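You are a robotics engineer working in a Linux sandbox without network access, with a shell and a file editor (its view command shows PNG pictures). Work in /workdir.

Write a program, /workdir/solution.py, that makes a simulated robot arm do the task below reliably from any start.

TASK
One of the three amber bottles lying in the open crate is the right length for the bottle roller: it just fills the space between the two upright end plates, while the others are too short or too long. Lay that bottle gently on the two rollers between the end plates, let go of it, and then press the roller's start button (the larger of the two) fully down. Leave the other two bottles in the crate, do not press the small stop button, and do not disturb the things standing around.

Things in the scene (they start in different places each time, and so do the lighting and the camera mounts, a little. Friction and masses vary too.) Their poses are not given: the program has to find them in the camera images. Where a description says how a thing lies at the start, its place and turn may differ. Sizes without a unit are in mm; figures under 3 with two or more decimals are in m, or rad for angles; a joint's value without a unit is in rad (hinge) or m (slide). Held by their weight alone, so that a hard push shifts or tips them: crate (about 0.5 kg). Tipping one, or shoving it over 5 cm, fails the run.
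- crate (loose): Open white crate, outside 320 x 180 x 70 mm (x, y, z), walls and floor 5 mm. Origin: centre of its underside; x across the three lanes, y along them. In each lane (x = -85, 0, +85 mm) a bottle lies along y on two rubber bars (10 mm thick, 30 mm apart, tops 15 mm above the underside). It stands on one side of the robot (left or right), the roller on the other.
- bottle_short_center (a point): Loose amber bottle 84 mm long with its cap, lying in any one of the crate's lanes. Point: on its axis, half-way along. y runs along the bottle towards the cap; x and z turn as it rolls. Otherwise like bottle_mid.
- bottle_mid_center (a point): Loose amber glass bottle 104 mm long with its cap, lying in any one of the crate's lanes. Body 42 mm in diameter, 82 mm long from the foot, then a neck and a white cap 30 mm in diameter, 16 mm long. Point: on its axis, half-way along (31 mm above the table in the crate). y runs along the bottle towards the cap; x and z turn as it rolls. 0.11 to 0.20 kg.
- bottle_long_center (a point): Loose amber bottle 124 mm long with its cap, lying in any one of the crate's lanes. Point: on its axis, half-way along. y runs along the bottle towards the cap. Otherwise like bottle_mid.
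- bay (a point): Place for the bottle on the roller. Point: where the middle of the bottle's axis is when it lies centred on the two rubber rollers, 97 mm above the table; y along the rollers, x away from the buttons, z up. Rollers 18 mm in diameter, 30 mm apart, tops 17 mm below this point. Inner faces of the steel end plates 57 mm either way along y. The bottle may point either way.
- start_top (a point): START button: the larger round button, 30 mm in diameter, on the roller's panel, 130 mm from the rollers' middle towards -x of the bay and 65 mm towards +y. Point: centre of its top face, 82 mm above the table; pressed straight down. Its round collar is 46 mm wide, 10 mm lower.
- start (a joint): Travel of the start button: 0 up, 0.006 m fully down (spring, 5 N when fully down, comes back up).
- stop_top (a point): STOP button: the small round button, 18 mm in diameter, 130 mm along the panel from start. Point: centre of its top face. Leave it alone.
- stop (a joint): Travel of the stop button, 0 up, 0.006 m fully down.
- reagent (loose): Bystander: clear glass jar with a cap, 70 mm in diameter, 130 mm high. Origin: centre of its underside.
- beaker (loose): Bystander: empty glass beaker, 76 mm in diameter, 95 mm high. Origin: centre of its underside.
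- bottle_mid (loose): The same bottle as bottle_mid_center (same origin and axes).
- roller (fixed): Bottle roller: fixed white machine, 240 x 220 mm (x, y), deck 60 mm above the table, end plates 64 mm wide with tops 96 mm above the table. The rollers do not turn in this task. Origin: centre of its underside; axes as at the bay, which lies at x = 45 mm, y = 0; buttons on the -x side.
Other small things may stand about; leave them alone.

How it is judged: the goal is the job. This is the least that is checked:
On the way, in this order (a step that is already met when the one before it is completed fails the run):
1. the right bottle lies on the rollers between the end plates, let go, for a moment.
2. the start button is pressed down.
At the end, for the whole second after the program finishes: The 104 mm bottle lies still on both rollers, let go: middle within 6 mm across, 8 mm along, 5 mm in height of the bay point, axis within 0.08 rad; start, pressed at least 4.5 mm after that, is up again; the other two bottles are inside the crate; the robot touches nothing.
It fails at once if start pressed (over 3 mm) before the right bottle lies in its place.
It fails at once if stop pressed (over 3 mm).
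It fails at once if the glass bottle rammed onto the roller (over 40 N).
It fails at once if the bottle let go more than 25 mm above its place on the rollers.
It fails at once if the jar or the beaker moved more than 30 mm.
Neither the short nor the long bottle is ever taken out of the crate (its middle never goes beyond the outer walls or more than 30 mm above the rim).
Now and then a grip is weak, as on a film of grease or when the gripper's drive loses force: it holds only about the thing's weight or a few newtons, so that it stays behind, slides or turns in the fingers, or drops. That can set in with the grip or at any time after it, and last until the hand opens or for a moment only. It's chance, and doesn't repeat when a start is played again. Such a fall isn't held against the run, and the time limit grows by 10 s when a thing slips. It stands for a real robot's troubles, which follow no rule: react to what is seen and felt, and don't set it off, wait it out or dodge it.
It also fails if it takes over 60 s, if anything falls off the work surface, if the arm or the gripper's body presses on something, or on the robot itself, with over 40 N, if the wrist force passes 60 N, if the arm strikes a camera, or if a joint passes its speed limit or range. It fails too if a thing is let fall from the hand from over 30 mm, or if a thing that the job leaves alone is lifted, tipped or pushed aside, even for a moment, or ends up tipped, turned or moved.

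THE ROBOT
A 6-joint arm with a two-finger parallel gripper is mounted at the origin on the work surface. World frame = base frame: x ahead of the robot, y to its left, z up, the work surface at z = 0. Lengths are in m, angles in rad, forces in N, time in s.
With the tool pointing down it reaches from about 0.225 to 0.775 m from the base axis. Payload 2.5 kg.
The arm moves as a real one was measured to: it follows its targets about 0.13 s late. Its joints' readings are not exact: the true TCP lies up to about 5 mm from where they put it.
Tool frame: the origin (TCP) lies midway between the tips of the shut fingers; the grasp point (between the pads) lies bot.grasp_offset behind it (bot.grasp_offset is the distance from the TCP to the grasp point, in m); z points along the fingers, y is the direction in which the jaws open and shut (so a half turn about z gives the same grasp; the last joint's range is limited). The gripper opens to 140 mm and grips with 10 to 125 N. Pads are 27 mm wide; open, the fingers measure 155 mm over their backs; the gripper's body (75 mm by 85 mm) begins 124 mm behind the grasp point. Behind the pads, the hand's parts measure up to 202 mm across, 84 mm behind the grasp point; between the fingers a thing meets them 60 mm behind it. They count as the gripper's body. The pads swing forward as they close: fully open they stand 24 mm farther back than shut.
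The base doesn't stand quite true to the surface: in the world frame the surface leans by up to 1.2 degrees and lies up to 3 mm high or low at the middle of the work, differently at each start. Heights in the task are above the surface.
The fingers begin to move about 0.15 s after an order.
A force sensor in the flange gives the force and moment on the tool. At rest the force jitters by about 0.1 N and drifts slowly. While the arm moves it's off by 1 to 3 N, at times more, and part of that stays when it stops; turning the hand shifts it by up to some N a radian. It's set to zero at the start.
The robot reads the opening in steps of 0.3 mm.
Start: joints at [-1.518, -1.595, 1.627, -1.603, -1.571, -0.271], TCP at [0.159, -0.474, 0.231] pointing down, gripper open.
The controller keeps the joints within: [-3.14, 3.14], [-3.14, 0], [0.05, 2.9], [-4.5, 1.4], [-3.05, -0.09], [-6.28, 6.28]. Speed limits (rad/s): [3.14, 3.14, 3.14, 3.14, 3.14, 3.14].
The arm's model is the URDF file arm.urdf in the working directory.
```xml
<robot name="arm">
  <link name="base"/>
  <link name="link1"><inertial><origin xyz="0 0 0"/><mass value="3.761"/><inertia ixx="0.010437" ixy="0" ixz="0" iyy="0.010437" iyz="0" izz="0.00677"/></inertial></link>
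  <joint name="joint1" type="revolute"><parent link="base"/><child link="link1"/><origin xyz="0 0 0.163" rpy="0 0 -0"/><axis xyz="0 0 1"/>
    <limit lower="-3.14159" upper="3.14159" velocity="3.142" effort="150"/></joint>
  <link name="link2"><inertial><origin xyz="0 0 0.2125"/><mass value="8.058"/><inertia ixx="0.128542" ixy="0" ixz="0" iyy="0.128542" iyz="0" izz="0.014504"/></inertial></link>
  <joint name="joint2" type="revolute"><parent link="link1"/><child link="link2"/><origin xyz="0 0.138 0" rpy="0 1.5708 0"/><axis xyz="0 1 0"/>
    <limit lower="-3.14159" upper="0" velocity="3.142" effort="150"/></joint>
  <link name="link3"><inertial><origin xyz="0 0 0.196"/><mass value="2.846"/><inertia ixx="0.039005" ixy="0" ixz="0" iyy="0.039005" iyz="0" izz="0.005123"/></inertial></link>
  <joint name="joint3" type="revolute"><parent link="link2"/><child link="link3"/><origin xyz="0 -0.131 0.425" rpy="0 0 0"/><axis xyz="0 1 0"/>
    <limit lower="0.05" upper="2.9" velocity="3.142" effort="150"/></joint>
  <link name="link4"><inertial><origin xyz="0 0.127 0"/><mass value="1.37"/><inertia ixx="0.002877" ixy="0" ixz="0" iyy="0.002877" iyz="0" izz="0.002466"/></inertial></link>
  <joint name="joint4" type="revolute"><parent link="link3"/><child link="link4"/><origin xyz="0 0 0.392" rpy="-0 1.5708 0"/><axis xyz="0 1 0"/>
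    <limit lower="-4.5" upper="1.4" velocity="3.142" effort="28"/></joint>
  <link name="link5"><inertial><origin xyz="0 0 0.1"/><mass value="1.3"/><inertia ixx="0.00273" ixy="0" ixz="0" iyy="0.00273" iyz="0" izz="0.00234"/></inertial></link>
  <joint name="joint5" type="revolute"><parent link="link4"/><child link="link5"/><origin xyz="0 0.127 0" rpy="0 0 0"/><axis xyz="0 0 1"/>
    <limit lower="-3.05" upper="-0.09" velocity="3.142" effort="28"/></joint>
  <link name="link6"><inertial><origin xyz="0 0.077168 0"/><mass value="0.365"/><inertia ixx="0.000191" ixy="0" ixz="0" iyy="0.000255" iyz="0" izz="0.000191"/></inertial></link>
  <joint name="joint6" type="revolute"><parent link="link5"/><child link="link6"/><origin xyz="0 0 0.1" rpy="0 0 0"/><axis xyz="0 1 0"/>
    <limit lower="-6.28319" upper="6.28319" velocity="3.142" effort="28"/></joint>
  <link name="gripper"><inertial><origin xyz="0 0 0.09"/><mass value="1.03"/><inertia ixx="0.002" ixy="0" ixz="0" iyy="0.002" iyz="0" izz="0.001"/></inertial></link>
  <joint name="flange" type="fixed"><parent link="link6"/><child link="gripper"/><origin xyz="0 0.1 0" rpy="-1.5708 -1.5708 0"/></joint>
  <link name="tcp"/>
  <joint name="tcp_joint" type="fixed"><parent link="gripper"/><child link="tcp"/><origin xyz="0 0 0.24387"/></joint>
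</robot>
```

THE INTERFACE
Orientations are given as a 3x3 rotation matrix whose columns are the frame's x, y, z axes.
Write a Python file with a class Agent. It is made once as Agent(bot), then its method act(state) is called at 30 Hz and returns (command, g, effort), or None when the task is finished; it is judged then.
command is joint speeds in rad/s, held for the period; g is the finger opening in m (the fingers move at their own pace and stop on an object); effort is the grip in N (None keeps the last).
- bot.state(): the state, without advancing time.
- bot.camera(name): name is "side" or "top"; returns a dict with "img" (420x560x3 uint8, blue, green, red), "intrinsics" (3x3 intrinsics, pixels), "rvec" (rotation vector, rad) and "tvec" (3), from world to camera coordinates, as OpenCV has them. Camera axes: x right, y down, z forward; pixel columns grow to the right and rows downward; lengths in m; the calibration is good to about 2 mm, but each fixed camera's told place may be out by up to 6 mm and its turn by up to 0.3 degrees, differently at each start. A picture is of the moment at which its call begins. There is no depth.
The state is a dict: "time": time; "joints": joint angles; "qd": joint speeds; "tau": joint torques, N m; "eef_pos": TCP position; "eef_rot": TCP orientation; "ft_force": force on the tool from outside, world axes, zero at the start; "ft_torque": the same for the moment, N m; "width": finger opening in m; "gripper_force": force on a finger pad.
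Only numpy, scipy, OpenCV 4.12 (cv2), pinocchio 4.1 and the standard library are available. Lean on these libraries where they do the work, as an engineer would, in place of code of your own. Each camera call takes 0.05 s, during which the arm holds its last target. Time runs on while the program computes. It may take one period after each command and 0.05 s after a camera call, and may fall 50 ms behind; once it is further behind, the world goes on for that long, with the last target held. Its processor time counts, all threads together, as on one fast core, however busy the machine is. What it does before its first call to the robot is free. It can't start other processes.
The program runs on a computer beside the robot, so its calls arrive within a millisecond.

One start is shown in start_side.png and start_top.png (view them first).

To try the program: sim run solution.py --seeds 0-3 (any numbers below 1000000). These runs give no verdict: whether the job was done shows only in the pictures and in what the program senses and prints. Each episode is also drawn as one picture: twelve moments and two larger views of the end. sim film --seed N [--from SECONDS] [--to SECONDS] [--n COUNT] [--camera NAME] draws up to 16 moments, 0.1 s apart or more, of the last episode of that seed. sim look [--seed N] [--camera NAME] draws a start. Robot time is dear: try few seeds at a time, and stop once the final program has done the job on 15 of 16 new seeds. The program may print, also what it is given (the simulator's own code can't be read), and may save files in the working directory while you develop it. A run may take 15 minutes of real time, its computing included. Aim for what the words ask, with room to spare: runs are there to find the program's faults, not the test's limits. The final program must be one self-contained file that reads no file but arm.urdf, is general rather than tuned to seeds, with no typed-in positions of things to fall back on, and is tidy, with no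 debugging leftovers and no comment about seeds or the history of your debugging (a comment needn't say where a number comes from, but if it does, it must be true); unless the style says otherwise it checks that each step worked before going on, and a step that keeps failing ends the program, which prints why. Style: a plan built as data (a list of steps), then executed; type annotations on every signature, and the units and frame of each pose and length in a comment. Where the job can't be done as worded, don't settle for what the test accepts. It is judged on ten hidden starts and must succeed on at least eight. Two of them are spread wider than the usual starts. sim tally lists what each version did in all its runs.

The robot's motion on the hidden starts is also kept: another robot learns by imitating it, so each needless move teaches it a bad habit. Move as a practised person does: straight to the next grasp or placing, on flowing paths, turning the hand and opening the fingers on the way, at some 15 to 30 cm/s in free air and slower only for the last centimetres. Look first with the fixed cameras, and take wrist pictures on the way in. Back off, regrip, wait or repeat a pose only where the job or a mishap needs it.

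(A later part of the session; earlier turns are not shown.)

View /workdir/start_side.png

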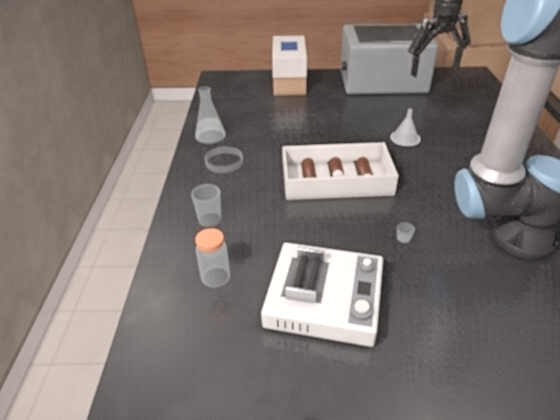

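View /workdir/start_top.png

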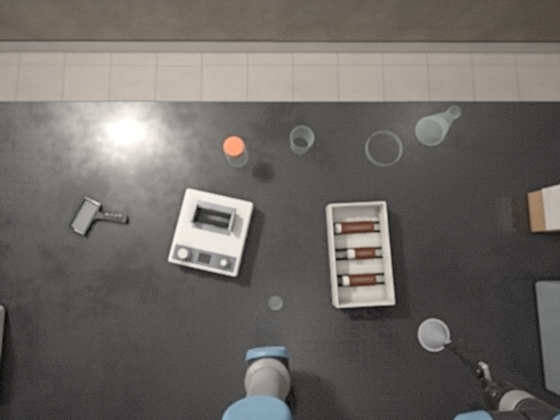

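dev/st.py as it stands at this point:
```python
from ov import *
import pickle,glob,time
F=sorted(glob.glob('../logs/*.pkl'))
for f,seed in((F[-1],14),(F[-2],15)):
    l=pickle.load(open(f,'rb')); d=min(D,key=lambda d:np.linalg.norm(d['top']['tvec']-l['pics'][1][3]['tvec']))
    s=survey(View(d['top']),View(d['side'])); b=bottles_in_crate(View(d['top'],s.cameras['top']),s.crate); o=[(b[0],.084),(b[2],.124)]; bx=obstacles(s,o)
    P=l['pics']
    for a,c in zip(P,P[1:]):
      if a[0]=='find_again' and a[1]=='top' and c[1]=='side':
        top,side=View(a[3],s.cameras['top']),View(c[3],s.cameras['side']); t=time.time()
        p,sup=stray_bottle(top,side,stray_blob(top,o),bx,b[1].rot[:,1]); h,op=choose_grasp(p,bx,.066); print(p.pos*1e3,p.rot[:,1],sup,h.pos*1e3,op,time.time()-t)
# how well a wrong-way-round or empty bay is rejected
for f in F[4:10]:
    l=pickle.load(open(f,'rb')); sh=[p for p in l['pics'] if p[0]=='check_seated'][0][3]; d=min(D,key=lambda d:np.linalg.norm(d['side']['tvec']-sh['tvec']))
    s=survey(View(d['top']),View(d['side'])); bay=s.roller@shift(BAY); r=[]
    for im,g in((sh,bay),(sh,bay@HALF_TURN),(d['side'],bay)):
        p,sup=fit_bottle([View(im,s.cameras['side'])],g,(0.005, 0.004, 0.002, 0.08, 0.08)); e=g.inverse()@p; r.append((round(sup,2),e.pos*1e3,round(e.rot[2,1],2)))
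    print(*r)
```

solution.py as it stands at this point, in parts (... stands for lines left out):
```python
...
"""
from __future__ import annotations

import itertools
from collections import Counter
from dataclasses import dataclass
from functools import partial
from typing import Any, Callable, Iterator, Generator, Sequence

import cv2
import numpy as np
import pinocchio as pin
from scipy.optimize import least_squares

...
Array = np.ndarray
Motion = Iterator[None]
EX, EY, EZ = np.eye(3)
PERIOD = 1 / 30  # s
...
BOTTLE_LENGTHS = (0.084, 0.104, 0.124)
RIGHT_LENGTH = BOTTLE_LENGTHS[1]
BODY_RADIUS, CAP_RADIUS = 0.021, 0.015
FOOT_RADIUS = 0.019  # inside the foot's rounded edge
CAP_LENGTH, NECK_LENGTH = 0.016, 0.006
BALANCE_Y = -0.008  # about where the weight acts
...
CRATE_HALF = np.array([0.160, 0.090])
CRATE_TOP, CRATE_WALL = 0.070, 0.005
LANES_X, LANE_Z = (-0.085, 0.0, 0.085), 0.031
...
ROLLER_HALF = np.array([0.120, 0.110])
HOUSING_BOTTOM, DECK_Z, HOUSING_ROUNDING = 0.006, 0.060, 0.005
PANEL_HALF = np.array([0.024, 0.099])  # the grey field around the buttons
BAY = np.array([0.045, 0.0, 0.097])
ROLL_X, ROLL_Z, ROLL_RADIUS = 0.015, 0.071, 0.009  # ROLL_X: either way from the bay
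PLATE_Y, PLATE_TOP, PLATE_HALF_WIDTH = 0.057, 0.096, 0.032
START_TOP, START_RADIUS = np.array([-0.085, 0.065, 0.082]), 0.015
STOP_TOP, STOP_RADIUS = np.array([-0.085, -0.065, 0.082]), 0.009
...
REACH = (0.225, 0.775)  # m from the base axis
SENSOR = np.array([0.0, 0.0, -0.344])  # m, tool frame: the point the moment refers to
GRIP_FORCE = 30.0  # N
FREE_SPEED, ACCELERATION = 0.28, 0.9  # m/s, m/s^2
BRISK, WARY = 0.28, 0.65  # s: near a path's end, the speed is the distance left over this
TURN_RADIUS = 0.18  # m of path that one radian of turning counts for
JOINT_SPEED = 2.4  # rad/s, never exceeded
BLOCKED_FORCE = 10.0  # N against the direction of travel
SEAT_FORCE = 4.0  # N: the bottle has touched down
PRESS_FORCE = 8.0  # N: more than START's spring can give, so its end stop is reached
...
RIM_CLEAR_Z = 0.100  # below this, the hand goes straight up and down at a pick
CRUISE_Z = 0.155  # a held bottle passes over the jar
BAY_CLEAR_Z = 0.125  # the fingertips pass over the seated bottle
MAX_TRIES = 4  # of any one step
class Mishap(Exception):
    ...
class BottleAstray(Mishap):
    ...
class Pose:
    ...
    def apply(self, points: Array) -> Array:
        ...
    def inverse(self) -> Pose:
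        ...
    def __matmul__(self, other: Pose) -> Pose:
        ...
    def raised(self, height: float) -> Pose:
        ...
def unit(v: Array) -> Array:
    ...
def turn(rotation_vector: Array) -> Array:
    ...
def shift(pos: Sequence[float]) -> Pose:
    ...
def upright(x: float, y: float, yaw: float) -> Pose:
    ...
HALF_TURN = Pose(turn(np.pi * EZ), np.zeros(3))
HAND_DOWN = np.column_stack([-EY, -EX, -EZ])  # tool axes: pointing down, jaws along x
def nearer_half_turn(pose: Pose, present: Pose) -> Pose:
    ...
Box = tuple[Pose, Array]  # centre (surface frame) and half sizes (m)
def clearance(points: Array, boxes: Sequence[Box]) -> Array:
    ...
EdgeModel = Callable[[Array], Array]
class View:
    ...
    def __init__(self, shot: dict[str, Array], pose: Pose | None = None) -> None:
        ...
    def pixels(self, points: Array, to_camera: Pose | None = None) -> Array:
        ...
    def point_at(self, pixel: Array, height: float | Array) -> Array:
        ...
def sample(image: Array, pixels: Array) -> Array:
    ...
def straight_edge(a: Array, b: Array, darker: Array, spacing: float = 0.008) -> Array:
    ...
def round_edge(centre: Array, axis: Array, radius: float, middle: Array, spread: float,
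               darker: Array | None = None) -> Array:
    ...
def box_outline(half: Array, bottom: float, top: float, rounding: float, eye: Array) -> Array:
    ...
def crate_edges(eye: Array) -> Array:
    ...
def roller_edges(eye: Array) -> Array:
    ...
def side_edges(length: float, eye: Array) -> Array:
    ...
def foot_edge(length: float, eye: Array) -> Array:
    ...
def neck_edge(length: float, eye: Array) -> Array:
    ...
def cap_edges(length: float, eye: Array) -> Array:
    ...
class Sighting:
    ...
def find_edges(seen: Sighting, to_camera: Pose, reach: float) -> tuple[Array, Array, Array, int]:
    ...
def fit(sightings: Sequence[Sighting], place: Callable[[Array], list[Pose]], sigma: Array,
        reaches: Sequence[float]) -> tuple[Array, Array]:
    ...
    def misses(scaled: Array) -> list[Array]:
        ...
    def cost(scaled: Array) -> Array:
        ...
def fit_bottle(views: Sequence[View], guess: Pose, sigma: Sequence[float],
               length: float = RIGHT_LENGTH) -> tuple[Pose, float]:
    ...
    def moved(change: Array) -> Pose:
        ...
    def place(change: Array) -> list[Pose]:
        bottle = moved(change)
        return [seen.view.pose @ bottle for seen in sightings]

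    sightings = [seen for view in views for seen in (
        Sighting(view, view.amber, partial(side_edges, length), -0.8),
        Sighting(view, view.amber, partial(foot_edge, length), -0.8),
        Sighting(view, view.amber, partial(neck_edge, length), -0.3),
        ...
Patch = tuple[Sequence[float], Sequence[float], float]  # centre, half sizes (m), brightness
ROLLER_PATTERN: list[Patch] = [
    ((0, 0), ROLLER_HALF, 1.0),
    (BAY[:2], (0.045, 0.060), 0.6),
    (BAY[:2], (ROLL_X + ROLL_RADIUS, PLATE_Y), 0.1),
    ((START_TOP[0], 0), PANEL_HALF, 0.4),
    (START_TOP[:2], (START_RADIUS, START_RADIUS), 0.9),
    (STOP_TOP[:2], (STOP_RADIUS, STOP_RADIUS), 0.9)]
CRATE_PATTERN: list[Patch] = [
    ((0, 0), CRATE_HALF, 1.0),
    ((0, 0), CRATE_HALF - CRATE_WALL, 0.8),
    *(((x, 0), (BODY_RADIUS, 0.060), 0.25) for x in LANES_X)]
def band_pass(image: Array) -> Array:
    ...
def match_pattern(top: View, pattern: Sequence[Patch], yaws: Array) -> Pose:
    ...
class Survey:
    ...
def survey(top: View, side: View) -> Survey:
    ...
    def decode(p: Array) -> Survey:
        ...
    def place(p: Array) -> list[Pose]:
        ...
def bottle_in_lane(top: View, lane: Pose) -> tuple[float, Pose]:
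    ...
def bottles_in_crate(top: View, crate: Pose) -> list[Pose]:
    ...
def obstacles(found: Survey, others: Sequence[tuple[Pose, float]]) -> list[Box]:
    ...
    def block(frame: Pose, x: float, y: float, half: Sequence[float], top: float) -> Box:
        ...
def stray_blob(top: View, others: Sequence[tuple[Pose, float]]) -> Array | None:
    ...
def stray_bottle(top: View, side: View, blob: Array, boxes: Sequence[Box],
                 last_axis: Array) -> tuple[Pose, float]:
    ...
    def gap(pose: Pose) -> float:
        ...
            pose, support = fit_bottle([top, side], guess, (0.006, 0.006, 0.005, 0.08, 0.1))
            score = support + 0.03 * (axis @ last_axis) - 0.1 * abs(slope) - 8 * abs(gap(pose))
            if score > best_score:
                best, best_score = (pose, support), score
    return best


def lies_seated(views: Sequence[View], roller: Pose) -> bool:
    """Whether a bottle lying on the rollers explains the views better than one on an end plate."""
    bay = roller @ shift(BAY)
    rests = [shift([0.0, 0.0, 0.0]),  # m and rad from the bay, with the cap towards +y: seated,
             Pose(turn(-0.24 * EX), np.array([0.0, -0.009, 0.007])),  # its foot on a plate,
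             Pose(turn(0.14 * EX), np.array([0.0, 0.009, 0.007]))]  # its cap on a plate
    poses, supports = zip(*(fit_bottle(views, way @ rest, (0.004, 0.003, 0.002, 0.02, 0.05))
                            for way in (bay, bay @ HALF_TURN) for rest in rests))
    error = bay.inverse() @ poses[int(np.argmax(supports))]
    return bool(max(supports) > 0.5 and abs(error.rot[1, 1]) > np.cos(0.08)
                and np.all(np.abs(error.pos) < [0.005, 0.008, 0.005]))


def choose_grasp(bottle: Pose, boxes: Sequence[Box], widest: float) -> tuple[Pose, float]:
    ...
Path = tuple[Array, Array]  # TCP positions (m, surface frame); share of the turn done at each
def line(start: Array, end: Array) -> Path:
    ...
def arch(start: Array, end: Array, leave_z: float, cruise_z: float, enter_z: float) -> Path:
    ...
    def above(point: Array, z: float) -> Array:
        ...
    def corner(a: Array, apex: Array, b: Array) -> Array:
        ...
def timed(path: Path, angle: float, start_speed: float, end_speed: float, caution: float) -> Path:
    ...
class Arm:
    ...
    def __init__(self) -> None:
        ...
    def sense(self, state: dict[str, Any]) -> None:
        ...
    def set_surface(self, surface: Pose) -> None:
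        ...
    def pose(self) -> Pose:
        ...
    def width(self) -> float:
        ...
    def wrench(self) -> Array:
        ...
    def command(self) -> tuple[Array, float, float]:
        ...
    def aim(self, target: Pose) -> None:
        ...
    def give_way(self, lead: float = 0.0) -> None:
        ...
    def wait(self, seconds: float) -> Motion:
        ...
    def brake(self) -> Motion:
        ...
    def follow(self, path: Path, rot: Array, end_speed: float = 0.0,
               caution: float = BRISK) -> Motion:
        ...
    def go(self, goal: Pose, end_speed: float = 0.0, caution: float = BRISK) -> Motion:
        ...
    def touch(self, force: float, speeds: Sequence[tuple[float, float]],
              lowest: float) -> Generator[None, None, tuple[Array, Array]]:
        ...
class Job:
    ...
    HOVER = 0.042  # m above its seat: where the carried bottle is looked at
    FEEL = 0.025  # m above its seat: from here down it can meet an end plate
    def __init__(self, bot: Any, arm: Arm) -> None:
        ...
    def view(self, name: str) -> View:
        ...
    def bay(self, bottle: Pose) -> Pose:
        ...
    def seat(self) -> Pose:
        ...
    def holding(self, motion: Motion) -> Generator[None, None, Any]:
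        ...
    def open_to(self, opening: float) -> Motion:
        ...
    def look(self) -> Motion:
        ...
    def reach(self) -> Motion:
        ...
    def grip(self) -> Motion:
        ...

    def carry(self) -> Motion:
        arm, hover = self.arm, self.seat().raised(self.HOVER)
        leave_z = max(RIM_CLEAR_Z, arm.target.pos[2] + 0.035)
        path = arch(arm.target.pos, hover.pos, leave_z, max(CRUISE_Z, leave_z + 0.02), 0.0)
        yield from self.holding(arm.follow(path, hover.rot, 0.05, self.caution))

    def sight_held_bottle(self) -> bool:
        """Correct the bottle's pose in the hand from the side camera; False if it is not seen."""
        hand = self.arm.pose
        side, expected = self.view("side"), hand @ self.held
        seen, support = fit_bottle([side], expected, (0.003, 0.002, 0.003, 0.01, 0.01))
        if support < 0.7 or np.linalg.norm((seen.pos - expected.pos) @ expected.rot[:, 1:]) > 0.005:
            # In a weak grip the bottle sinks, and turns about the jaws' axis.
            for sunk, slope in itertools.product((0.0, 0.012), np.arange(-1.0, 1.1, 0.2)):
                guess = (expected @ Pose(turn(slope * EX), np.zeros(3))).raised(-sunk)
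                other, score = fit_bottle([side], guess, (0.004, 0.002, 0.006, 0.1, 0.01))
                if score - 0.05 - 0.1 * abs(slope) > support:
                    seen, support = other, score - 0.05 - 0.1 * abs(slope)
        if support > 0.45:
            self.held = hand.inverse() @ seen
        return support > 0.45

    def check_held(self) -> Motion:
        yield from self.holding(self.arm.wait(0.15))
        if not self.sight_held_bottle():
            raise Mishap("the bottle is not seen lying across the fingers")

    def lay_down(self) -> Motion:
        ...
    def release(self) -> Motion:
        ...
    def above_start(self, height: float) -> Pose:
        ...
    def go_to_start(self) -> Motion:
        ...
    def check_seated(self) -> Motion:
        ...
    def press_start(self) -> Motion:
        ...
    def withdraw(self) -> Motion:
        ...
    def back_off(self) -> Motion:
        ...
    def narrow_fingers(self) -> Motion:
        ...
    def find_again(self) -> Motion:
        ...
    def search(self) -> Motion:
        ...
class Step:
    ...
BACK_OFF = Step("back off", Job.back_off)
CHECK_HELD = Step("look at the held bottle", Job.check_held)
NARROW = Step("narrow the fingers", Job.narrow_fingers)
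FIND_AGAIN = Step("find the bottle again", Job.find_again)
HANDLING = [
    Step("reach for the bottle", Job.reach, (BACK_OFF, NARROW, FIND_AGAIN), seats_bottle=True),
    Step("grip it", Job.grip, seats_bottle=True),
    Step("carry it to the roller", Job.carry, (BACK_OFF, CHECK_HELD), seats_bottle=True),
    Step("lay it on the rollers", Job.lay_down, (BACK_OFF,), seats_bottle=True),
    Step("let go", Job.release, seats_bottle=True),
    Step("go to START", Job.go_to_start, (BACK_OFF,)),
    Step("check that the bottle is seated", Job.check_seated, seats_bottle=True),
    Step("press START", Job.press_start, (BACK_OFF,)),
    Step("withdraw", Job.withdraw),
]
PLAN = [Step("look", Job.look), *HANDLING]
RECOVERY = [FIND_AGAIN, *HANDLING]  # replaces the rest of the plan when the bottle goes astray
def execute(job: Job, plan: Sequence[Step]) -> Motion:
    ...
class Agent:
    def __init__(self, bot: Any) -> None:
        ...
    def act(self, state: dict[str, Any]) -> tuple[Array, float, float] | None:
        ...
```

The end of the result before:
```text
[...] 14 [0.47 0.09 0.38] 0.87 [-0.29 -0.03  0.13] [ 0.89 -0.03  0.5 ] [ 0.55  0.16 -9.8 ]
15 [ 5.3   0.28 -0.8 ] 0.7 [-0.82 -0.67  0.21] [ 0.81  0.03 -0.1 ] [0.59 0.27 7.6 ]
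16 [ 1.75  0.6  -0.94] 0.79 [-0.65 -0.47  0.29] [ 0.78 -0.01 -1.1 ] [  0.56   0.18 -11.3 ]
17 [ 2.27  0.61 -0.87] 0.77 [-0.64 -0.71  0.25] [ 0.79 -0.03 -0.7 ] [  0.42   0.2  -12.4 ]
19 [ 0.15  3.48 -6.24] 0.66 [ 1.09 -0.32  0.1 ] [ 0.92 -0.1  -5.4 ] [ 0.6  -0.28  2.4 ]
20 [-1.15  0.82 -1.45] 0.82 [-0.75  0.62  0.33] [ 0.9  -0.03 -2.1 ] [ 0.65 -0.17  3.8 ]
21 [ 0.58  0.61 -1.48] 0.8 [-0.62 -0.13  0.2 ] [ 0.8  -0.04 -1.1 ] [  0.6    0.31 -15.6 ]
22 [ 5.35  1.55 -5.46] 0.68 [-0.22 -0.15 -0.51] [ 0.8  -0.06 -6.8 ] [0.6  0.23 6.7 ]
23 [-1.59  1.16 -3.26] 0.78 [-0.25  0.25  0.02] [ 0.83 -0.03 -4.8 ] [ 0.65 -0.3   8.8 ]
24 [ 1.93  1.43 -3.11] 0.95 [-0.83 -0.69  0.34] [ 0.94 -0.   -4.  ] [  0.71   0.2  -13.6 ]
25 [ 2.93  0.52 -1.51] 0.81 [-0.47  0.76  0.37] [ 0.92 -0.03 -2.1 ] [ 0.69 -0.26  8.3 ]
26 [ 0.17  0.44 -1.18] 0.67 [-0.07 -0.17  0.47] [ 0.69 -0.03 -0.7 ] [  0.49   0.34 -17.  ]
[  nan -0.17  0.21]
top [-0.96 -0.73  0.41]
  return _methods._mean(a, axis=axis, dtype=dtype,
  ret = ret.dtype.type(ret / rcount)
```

```bash
cd /workdir; python3 - <<'E'
s=open('solution.py').read()
def rep(a,b):
    global s
    assert s.count(a)==1,a
    s=s.replace(a,b)
def between(a,b,new):
    global s
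    i=s.index(a); j=s.index(b,i); s=s[:i]+new+s[j:]
rep("partial(neck_edge, length), -0.3)","partial(neck_edge, length), -0.5)")
between("    def sight_held_bottle","    def check_held",'''    def sight_held_bottle(self) -> bool:
        """Correct the bottle's pose in the hand from the side camera; False if it is not seen."""
        hand = self.arm.pose
        seen, support = held_bottle(self.view("side"), hand @ self.held)
        if support > 0.5:
            self.held = hand.inverse() @ seen
        return support > 0.5

''')
rep("def lies_seated",'''def held_bottle(side: View, expected: Pose) -> tuple[Pose, float]:
    """The pose (surface frame) of the bottle in the fingers, and its support.

    In a weak grip a bottle sinks and turns about the jaws' axis. Such poses are tried, the
    smallest slip first, if the bottle is not plainly where it is expected.
    """
    clear = 0.74  # support that needs no second opinion
    seen, support = fit_bottle([side], expected, (0.003, 0.002, 0.003, 0.01, 0.01))
    if support > clear and abs(seen.pos[2] - expected.pos[2]) < 0.005:
        return seen, support
    to_beat = support + 0.05
    for slope, sunk in itertools.product(sorted(np.linspace(-1, 1, 11), key=abs), (0.0, 0.012)):
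        guess = (expected @ Pose(turn(slope * EX), np.zeros(3))).raised(-sunk)  # rad, m
        pose, score = fit_bottle([side], guess, (0.004, 0.002, 0.006, 0.1, 0.01))
        if (merit := score - 0.1 * abs((expected.inverse() @ pose).rot[2, 1])) > to_beat:
            seen, support, to_beat = pose, score, merit
        if score > clear:
            break
    return seen, support


def lies_seated''')
rep("from typing import Any, Callable, Iterator, Generator, Sequence","from typing import Any, Callable, Generator, Iterator, Sequence")
open('solution.py','w').write(s)
E
cd dev; sed -i 's/^    print(k,\*o.*/    print(k,*o,sep=" | "); continue/; s/^F=.*/F=sorted(glob.glob("..\/logs\/*.pkl"))[4:23]/' st2.py; python3 st2.py | cut -c1-210; sed -i 's/,bx,.066/,bx,.066/; s/F=sorted(glob.glob(.\.\.\/logs\/\*\.pkl.))/F=sorted(glob.glob("..\/logs\/*.pkl"))[:16]/' st.py; python3 st.py | head -5; cd ..; awk 'length>100' solution.py; sed -n '/^class Job/,$p' solution.py
```

```text
0 | final True [0.72 0.55 0.67 0.24 0.18 0.43] 0.09 | side True [0.64 0.41 0.43 0.27 0.18 0.48] 0.04
1 | final True [0.82 0.49 0.74 0.32 0.14 0.41] 0.08 | side True [0.65 0.43 0.5  0.31 0.22 0.58] 0.05
2 | final True [0.9  0.79 0.68 0.19 0.19 0.66] 0.08 | side True [0.82 0.57 0.58 0.18 0.23 0.45] 0.05
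3 | final True [0.93 0.78 0.68 0.2  0.19 0.55] 0.08 | side True [0.77 0.54 0.53 0.16 0.23 0.43] 0.05
4 | final True [0.86 0.61 0.74 0.33 0.23 0.4 ] 0.08 | side True [0.78 0.48 0.56 0.4  0.35 0.54] 0.05
5 | final True [0.83 0.82 0.58 0.21 0.19 0.56] 0.08 | side True [0.73 0.65 0.48 0.28 0.23 0.44] 0.05
6 | final True [0.86 0.73 0.58 0.16 0.14 0.51] 0.08 | side True [0.75 0.61 0.48 0.16 0.15 0.39] 0.05
7 | final True [0.83 0.71 0.58 0.22 0.21 0.57] 0.08 | side True [0.72 0.5  0.39 0.2  0.22 0.44] 0.05
8 | final True [0.81 0.7  0.48 0.36 0.2  0.5 ] 0.08 | side True [0.85 0.51 0.61 0.26 0.23 0.61] 0.05
9 | final True [0.74 0.62 0.42 0.38 0.21 0.47] 0.08 | side True [0.61 0.41 0.49 0.37 0.2  0.46] 0.05
10 | final True [0.79 0.73 0.58 0.26 0.24 0.45] 0.09 | side True [0.64 0.5  0.36 0.19 0.32 0.39] 0.05 | lookout False [0.1  0.1  0.13 0.11 0.1  0.06] 0.08
11 | final False [0.14 0.05 0.12 0.11 0.03 0.03] 0.08 | lookout False [0.12 0.05 0.11 0.1  0.05 0.04] 0.09
12 | final True [0.31 0.13 0.62 0.82 0.64 0.59] 0.09 | side False [0.34 0.16 0.42 0.62 0.69 0.47] 0.05 | lookout False [0.12 0.05 0.12 0.11 0.04 0.04] 0.08
13 | final True [0.32 0.14 0.55 0.74 0.65 0.55] 0.10 | side False [0.44 0.23 0.52 0.56 0.58 0.46] 0.06 | lookout False [0.08 0.03 0.11 0.09 0.05 0.  ] 0.08
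14 | final True [0.89 0.63 0.35 0.2  0.18 0.35] 0.08 | side True [0.78 0.5  0.56 0.28 0.23 0.5 ] 0.05
15 | final True [0.81 0.59 0.69 0.31 0.22 0.44] 0.09 | side False [0.42 0.36 0.63 0.44 0.16 0.44] 0.06 | side True [0.74 0.37 0.47 0.51 0.29 0.56] 0.05 | lookout False [0.65 0.21 0.84 0.64 0.25 0.51] 0.09
16 | final False [0.69 0.83 0.42 0.19 0.12 0.24] 0.08 | side False [0.57 0.94 0.6  0.2  0.14 0.19] 0.05
17 | final True [0.86 0.52 0.7  0.24 0.13 0.35] 0.10 | side True [0.83 0.61 0.25 0.17 0.16 0.22] 0.05 | side False [0.61 0.88 0.58 0.23 0.16 0.2 ] 0.05 | side False [0.97 0.78 1.   0.2  0.2  0.25] 0.05 | side T
18 | final True [0.98 0.81 0.65 0.22 0.28 0.65] 0.08 | side False [1.   0.99 0.22 0.18 0.15 0.2 ] 0.05 | side False [0.55 0.58 0.52 0.2  0.37 0.17] 0.05 | side True [0.97 0.92 0.86 0.18 0.18 0.76] 0.05 | side T
[0.63, 0.84, 0.86, 0.75, 0.75, 0.88, 0.8, 0.82, 0.78, 0.81, 0.64, 0.62, 0.76, 0.71, 0.65, 0.7, 0.57, 0.7, 0.78, 0.55, 0.82, 0.77, 0.85, 0.67]
[530.83  24.    19.08] [ 0.05 -1.   -0.01] 0.7234848484848485 [530.4   32.05   8.16] 0.066 0.7906677722930908
[529.98  25.18  22.02] [ 0.08 -1.   -0.06] 0.7619949494949495 [529.34  33.47  11.51] 0.066 0.7847955226898193
[530.43  24.95  21.27] [ 0.08 -1.   -0.05] 0.7455808080808081 [529.77  33.16  10.64] 0.066 0.6987030506134033
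[530.28  24.93  21.6 ] [ 0.07 -1.   -0.05] 0.7430555555555556 [529.69  33.2   11.03] 0.066 0.747988224029541
[703.92 -48.01  19.49] [ 0.11  0.99 -0.02] 0.7853535353535354 [703.05 -56.1    8.68] 0.066 0.2812352180480957
class Job:
    """What is known about the scene, and the steps that act on it."""

    HOVER = 0.042  # m above its seat: where the carried bottle is looked at
    FEEL = 0.025  # m above its seat: from here down it can meet an end plate

    def __init__(self, bot: Any, arm: Arm) -> None:
        self.bot, self.arm = bot, arm
        self.found: Survey
        self.others: list[tuple[Pose, float]]  # pose (surface frame) and length (m)
        self.boxes: list[Box]
        self.bottle: Pose  # where it last lay, surface frame
        self.held: Pose  # the bottle, tool frame
        self.seated = False  # seen lying on the rollers, let go
        self.caution = BRISK  # s: how gradually the bottle and the bay are approached
        self.widest = 0.076  # m: the most the fingers open for a pick
        self.bay_shift = 0.0  # m along the roller's y, learned by touching an end plate

    def view(self, name: str) -> View:
        return View(self.bot.camera(name), self.found.cameras[name])

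    def bay(self, bottle: Pose) -> Pose:
        """The seated bottle (surface frame), the way round that is nearer to bottle."""
        return nearer_half_turn(self.found.roller @ shift(BAY + self.bay_shift * EY), bottle)

    def seat(self) -> Pose:
        """The TCP (surface frame) that puts the held bottle on the rollers."""
        return self.bay(self.arm.target @ self.held) @ self.held.inverse()

    def holding(self, motion: Motion) -> Generator[None, None, Any]:
        """Run motion while watching that the bottle stays between the fingers."""
        while self.arm.width > BODY_RADIUS:
            try:
                next(motion)
            except StopIteration as end:
                return end.value
            yield
        raise BottleAstray("the bottle slipped out of the fingers")

    def open_to(self, opening: float) -> Motion:
        """Open to opening (m), returning as soon as the fingers are clear of a bottle."""
        self.arm.opening = opening
        for _ in range(round(1.5 / PERIOD)):
            if self.arm.width > min(opening - 0.003, 2 * BODY_RADIUS + 0.006):
                return
            yield
        raise Mishap("the fingers do not open")

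    def look(self) -> Motion:
        shots = {name: self.bot.camera(name) for name in ("top", "side")}
        self.found = survey(View(shots["top"]), View(shots["side"]))
        top = View(shots["top"], self.found.cameras["top"])
        short, self.bottle, long = bottles_in_crate(top, self.found.crate)
        self.others = [(short, BOTTLE_LENGTHS[0]), (long, BOTTLE_LENGTHS[2])]
        self.boxes = obstacles(self.found, self.others)
        self.arm.set_surface(self.found.surface)
        yield

    def reach(self) -> Motion:
        arm = self.arm
        grasp, arm.opening = choose_grasp(self.bottle, self.boxes, self.widest)
        grasp = nearer_half_turn(grasp, arm.target)
        enter_z = max(RIM_CLEAR_Z, grasp.pos[2] + 0.045)
        if np.linalg.norm((grasp.pos - arm.target.pos)[:2]) < 0.008:
            path = line(arm.target.pos, grasp.pos)
        else:
            path = arch(arm.target.pos, grasp.pos, BAY_CLEAR_Z, enter_z + 0.06, enter_z)
        yield from arm.follow(path, grasp.rot, caution=self.caution)

    def grip(self) -> Motion:
        arm = self.arm
        while arm.opening > 0.016 and arm.state["gripper_force"] < GRIP_FORCE / 2:
            arm.opening -= 0.09 * PERIOD  # closing at 0.09 m/s, the pads land softly
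            yield
        arm.opening = 0.0
        yield from arm.wait(0.1)
        if abs(arm.width - 2 * BODY_RADIUS) > 0.006:
            raise BottleAstray(f"the fingers closed to {arm.width:.3f} m, not on the bottle")
        if arm.state["gripper_force"] < GRIP_FORCE / 3:
            raise BottleAstray("the grip is too weak to lift the bottle")
        self.held = arm.pose.inverse() @ self.bottle

    def carry(self) -> Motion:
        arm, hover = self.arm, self.seat().raised(self.HOVER)
        leave_z = max(RIM_CLEAR_Z, arm.target.pos[2] + 0.035)
        path = arch(arm.target.pos, hover.pos, leave_z, max(CRUISE_Z, leave_z + 0.02), 0.0)
        yield from self.holding(arm.follow(path, hover.rot, 0.05, self.caution))

    def sight_held_bottle(self) -> bool:
        """Correct the bottle's pose in the hand from the side camera; False if it is not seen."""
        hand = self.arm.pose
        seen, support = held_bottle(self.view("side"), hand @ self.held)
        if support > 0.5:
            self.held = hand.inverse() @ seen
        return support > 0.5

    def check_held(self) -> Motion:
        yield from self.holding(self.arm.wait(0.15))
        if not self.sight_held_bottle():
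            raise Mishap("the bottle is not seen lying across the fingers")

    def lay_down(self) -> Motion:
        arm = self.arm
        self.sight_held_bottle()
        seat = self.seat()
        z = seat.pos[2]
        yield from self.holding(arm.go(seat.raised(self.FEEL), end_speed=0.025))
        heights, wrenches = yield from self.holding(
            arm.touch(SEAT_FORCE, [(z + 0.003, 0.009), (z + 0.011, 0.025)], z - 0.010))
        if heights[-1] > z + 0.009:
            # An end plate is in the way; the moment about the bottle's middle tells which.
            force, moment = wrenches[-1]
            moment = moment - np.cross(arm.pose.rot @ (self.held.pos - SENSOR), force)
            self.bay_shift -= 0.006 * np.sign(moment @ self.found.roller.rot[:, 0])
            raise Mishap("the bottle came down on an end plate")

    def release(self) -> Motion:
        yield from self.open_to(0.066)
        self.bottle = self.bay(self.arm.pose @ self.held)

    def above_start(self, height: float) -> Pose:
        """The TCP (surface frame) pointing down, height (m) above START."""
        pose = self.found.roller @ Pose(HAND_DOWN, START_TOP + height * EZ)
        return nearer_half_turn(pose, self.arm.target)

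    def go_to_start(self) -> Motion:
        arm, goal = self.arm, self.above_start(0.016)
        path = arch(arm.target.pos, goal.pos, BAY_CLEAR_Z, BAY_CLEAR_Z + 0.025, 0.0)
        for _ in arm.follow(path, goal.rot, end_speed=0.035):
            if arm.target.pos[2] > BAY_CLEAR_Z + 0.005:
                arm.opening = 0.0
            yield

    def check_seated(self) -> Motion:
        self.seated = lies_seated([self.view("top"), self.view("side")], self.found.roller)
        if not self.seated:
            raise BottleAstray("the bottle does not lie on the rollers")
        yield from ()

    def press_start(self) -> Motion:
        z = START_TOP[2]
        heights, wrenches = yield from self.arm.touch(
            PRESS_FORCE, [(z - 0.002, 0.008), (z + 0.002, 0.016), (z + 0.012, 0.035)], z - 0.018)
        push, above_end = wrenches[:, 0, 2], heights - heights[-1]
        spring = push[(above_end > 0.001) & (above_end < 0.003)]
        if push[-1] < PRESS_FORCE or spring.size == 0 or spring.mean() < 1.2:
            raise Mishap("START's spring and its end stop were not both felt")
        yield from self.arm.wait(0.2)

    def withdraw(self) -> Motion:
        yield from self.arm.go(self.above_start(0.05), caution=0.05)
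        yield from self.arm.wait(0.1)

    def back_off(self) -> Motion:
        self.caution = WARY
        yield from self.arm.go(self.arm.target.raised(0.02), caution=0.05)

    def narrow_fingers(self) -> Motion:
        self.widest = max(0.056, self.widest - 0.010)
        yield from ()

    def find_again(self) -> Motion:
        """Find the bottle: under the hand if it stayed behind or dropped home, else anywhere."""
        arm = self.arm
        yield from self.open_to(0.066)
        yield from arm.wait(0.3)
        if np.linalg.norm((arm.target.pos - self.bay(self.bottle).pos)[:2]) < 0.06:
            self.seated = lies_seated([self.view("side")], self.found.roller)
        elif np.linalg.norm((arm.target.pos - self.bottle.pos)[:2]) < 0.06:
            seen, support = fit_bottle([self.view("side")], self.bottle,
                                       (0.003, 0.003, 0.001, 0.01, 0.02))
            if support > 0.62 and np.linalg.norm(seen.pos - self.bottle.pos) < 0.008:
                across = (seen.pos - self.bottle.pos) @ seen.rot[:, 0]  # what this view sees best
                self.bottle = self.bottle @ shift(across * EX)
                return
        if not self.seated:
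            yield from self.search()

    def search(self) -> Motion:
        """Draw the hand out of the top camera's way, and find the bottle once it lies still."""
        arm = self.arm
        self.caution, self.bay_shift, self.widest = WARY, 0.0, min(self.widest, 0.066)
        lookout = 0.30 * unit(arm.target.pos * [1, 1, 0]) + 0.19 * EZ  # m, surface frame
        path = arch(arm.target.pos, lookout, BAY_CLEAR_Z, lookout[2], 0.0)
        yield from arm.follow(path, self.above_start(0.0).rot, caution=0.05)
        blob = None
        for _ in range(15):
            yield from arm.wait(0.2)
            top, before = self.view("top"), blob
            blob = stray_blob(top, self.others)
            if blob is None or before is None:
                continue
            if np.linalg.norm(blob.mean(axis=0) - before.mean(axis=0)) < 0.3:  # px: at rest
                side = self.view("side")
                self.seated = lies_seated([top, side], self.found.roller)
                seen, support = stray_bottle(top, side, blob, self.boxes, self.bottle.rot[:, 1])
                if self.seated or support > 0.35:
                    self.bottle = seen
                    return
        raise Mishap("the bottle is not seen lying still within reach")


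# ---------------------------------------------------------------- the plan

@dataclass(frozen=True)
class Step:
    name: str
    action: Callable[[Job], Motion]
    repair: tuple[Step, ...] = ()  # done before the step is tried again
    seats_bottle: bool = False  # not needed once the bottle is seen on the rollers


BACK_OFF = Step("back off", Job.back_off)
CHECK_HELD = Step("look at the held bottle", Job.check_held)
NARROW = Step("narrow the fingers", Job.narrow_fingers)
FIND_AGAIN = Step("find the bottle again", Job.find_again)

HANDLING = [
    Step("reach for the bottle", Job.reach, (BACK_OFF, NARROW, FIND_AGAIN), seats_bottle=True),
    Step("grip it", Job.grip, seats_bottle=True),
    Step("carry it to the roller", Job.carry, (BACK_OFF, CHECK_HELD), seats_bottle=True),
    Step("lay it on the rollers", Job.lay_down, (BACK_OFF,), seats_bottle=True),
    Step("let go", Job.release, seats_bottle=True),
    Step("go to START", Job.go_to_start, (BACK_OFF,)),
    Step("check that the bottle is seated", Job.check_seated, seats_bottle=True),
    Step("press START", Job.press_start, (BACK_OFF,)),
    Step("withdraw", Job.withdraw),
]
PLAN = [Step("look", Job.look), *HANDLING]
RECOVERY = [FIND_AGAIN, *HANDLING]  # replaces the rest of the plan when the bottle goes astray


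def execute(job: Job, plan: Sequence[Step]) -> Motion:
    queue, failures = list(plan), Counter()
    while queue:
        step = queue.pop(0)
        if step.seats_bottle and job.seated:
            continue
        try:
            yield from step.action(job)
        except Mishap as mishap:
            print(f"{job.arm.state['time']:.1f} s, {step.name}: {mishap}")
            yield from job.arm.brake()
            failures[step.name] += 1
            if failures[step.name] >= MAX_TRIES:
                print(f"Giving up: '{step.name}' failed {MAX_TRIES} times.")
                return
            astray = isinstance(mishap, BottleAstray)
            queue = list(RECOVERY) if astray else [*step.repair, step, *queue]
    print("Done: the bottle lies on the rollers and START has been pressed.")


class Agent:
    def __init__(self, bot: Any) -> None:
        self.arm = Arm()
        self.job = Job(bot, self.arm)
        self.steps = execute(self.job, PLAN)

    def act(self, state: dict[str, Any]) -> tuple[Array, float, float] | None:
        self.arm.sense(state)
        for _ in self.steps:
            return self.arm.command()
        return None
```

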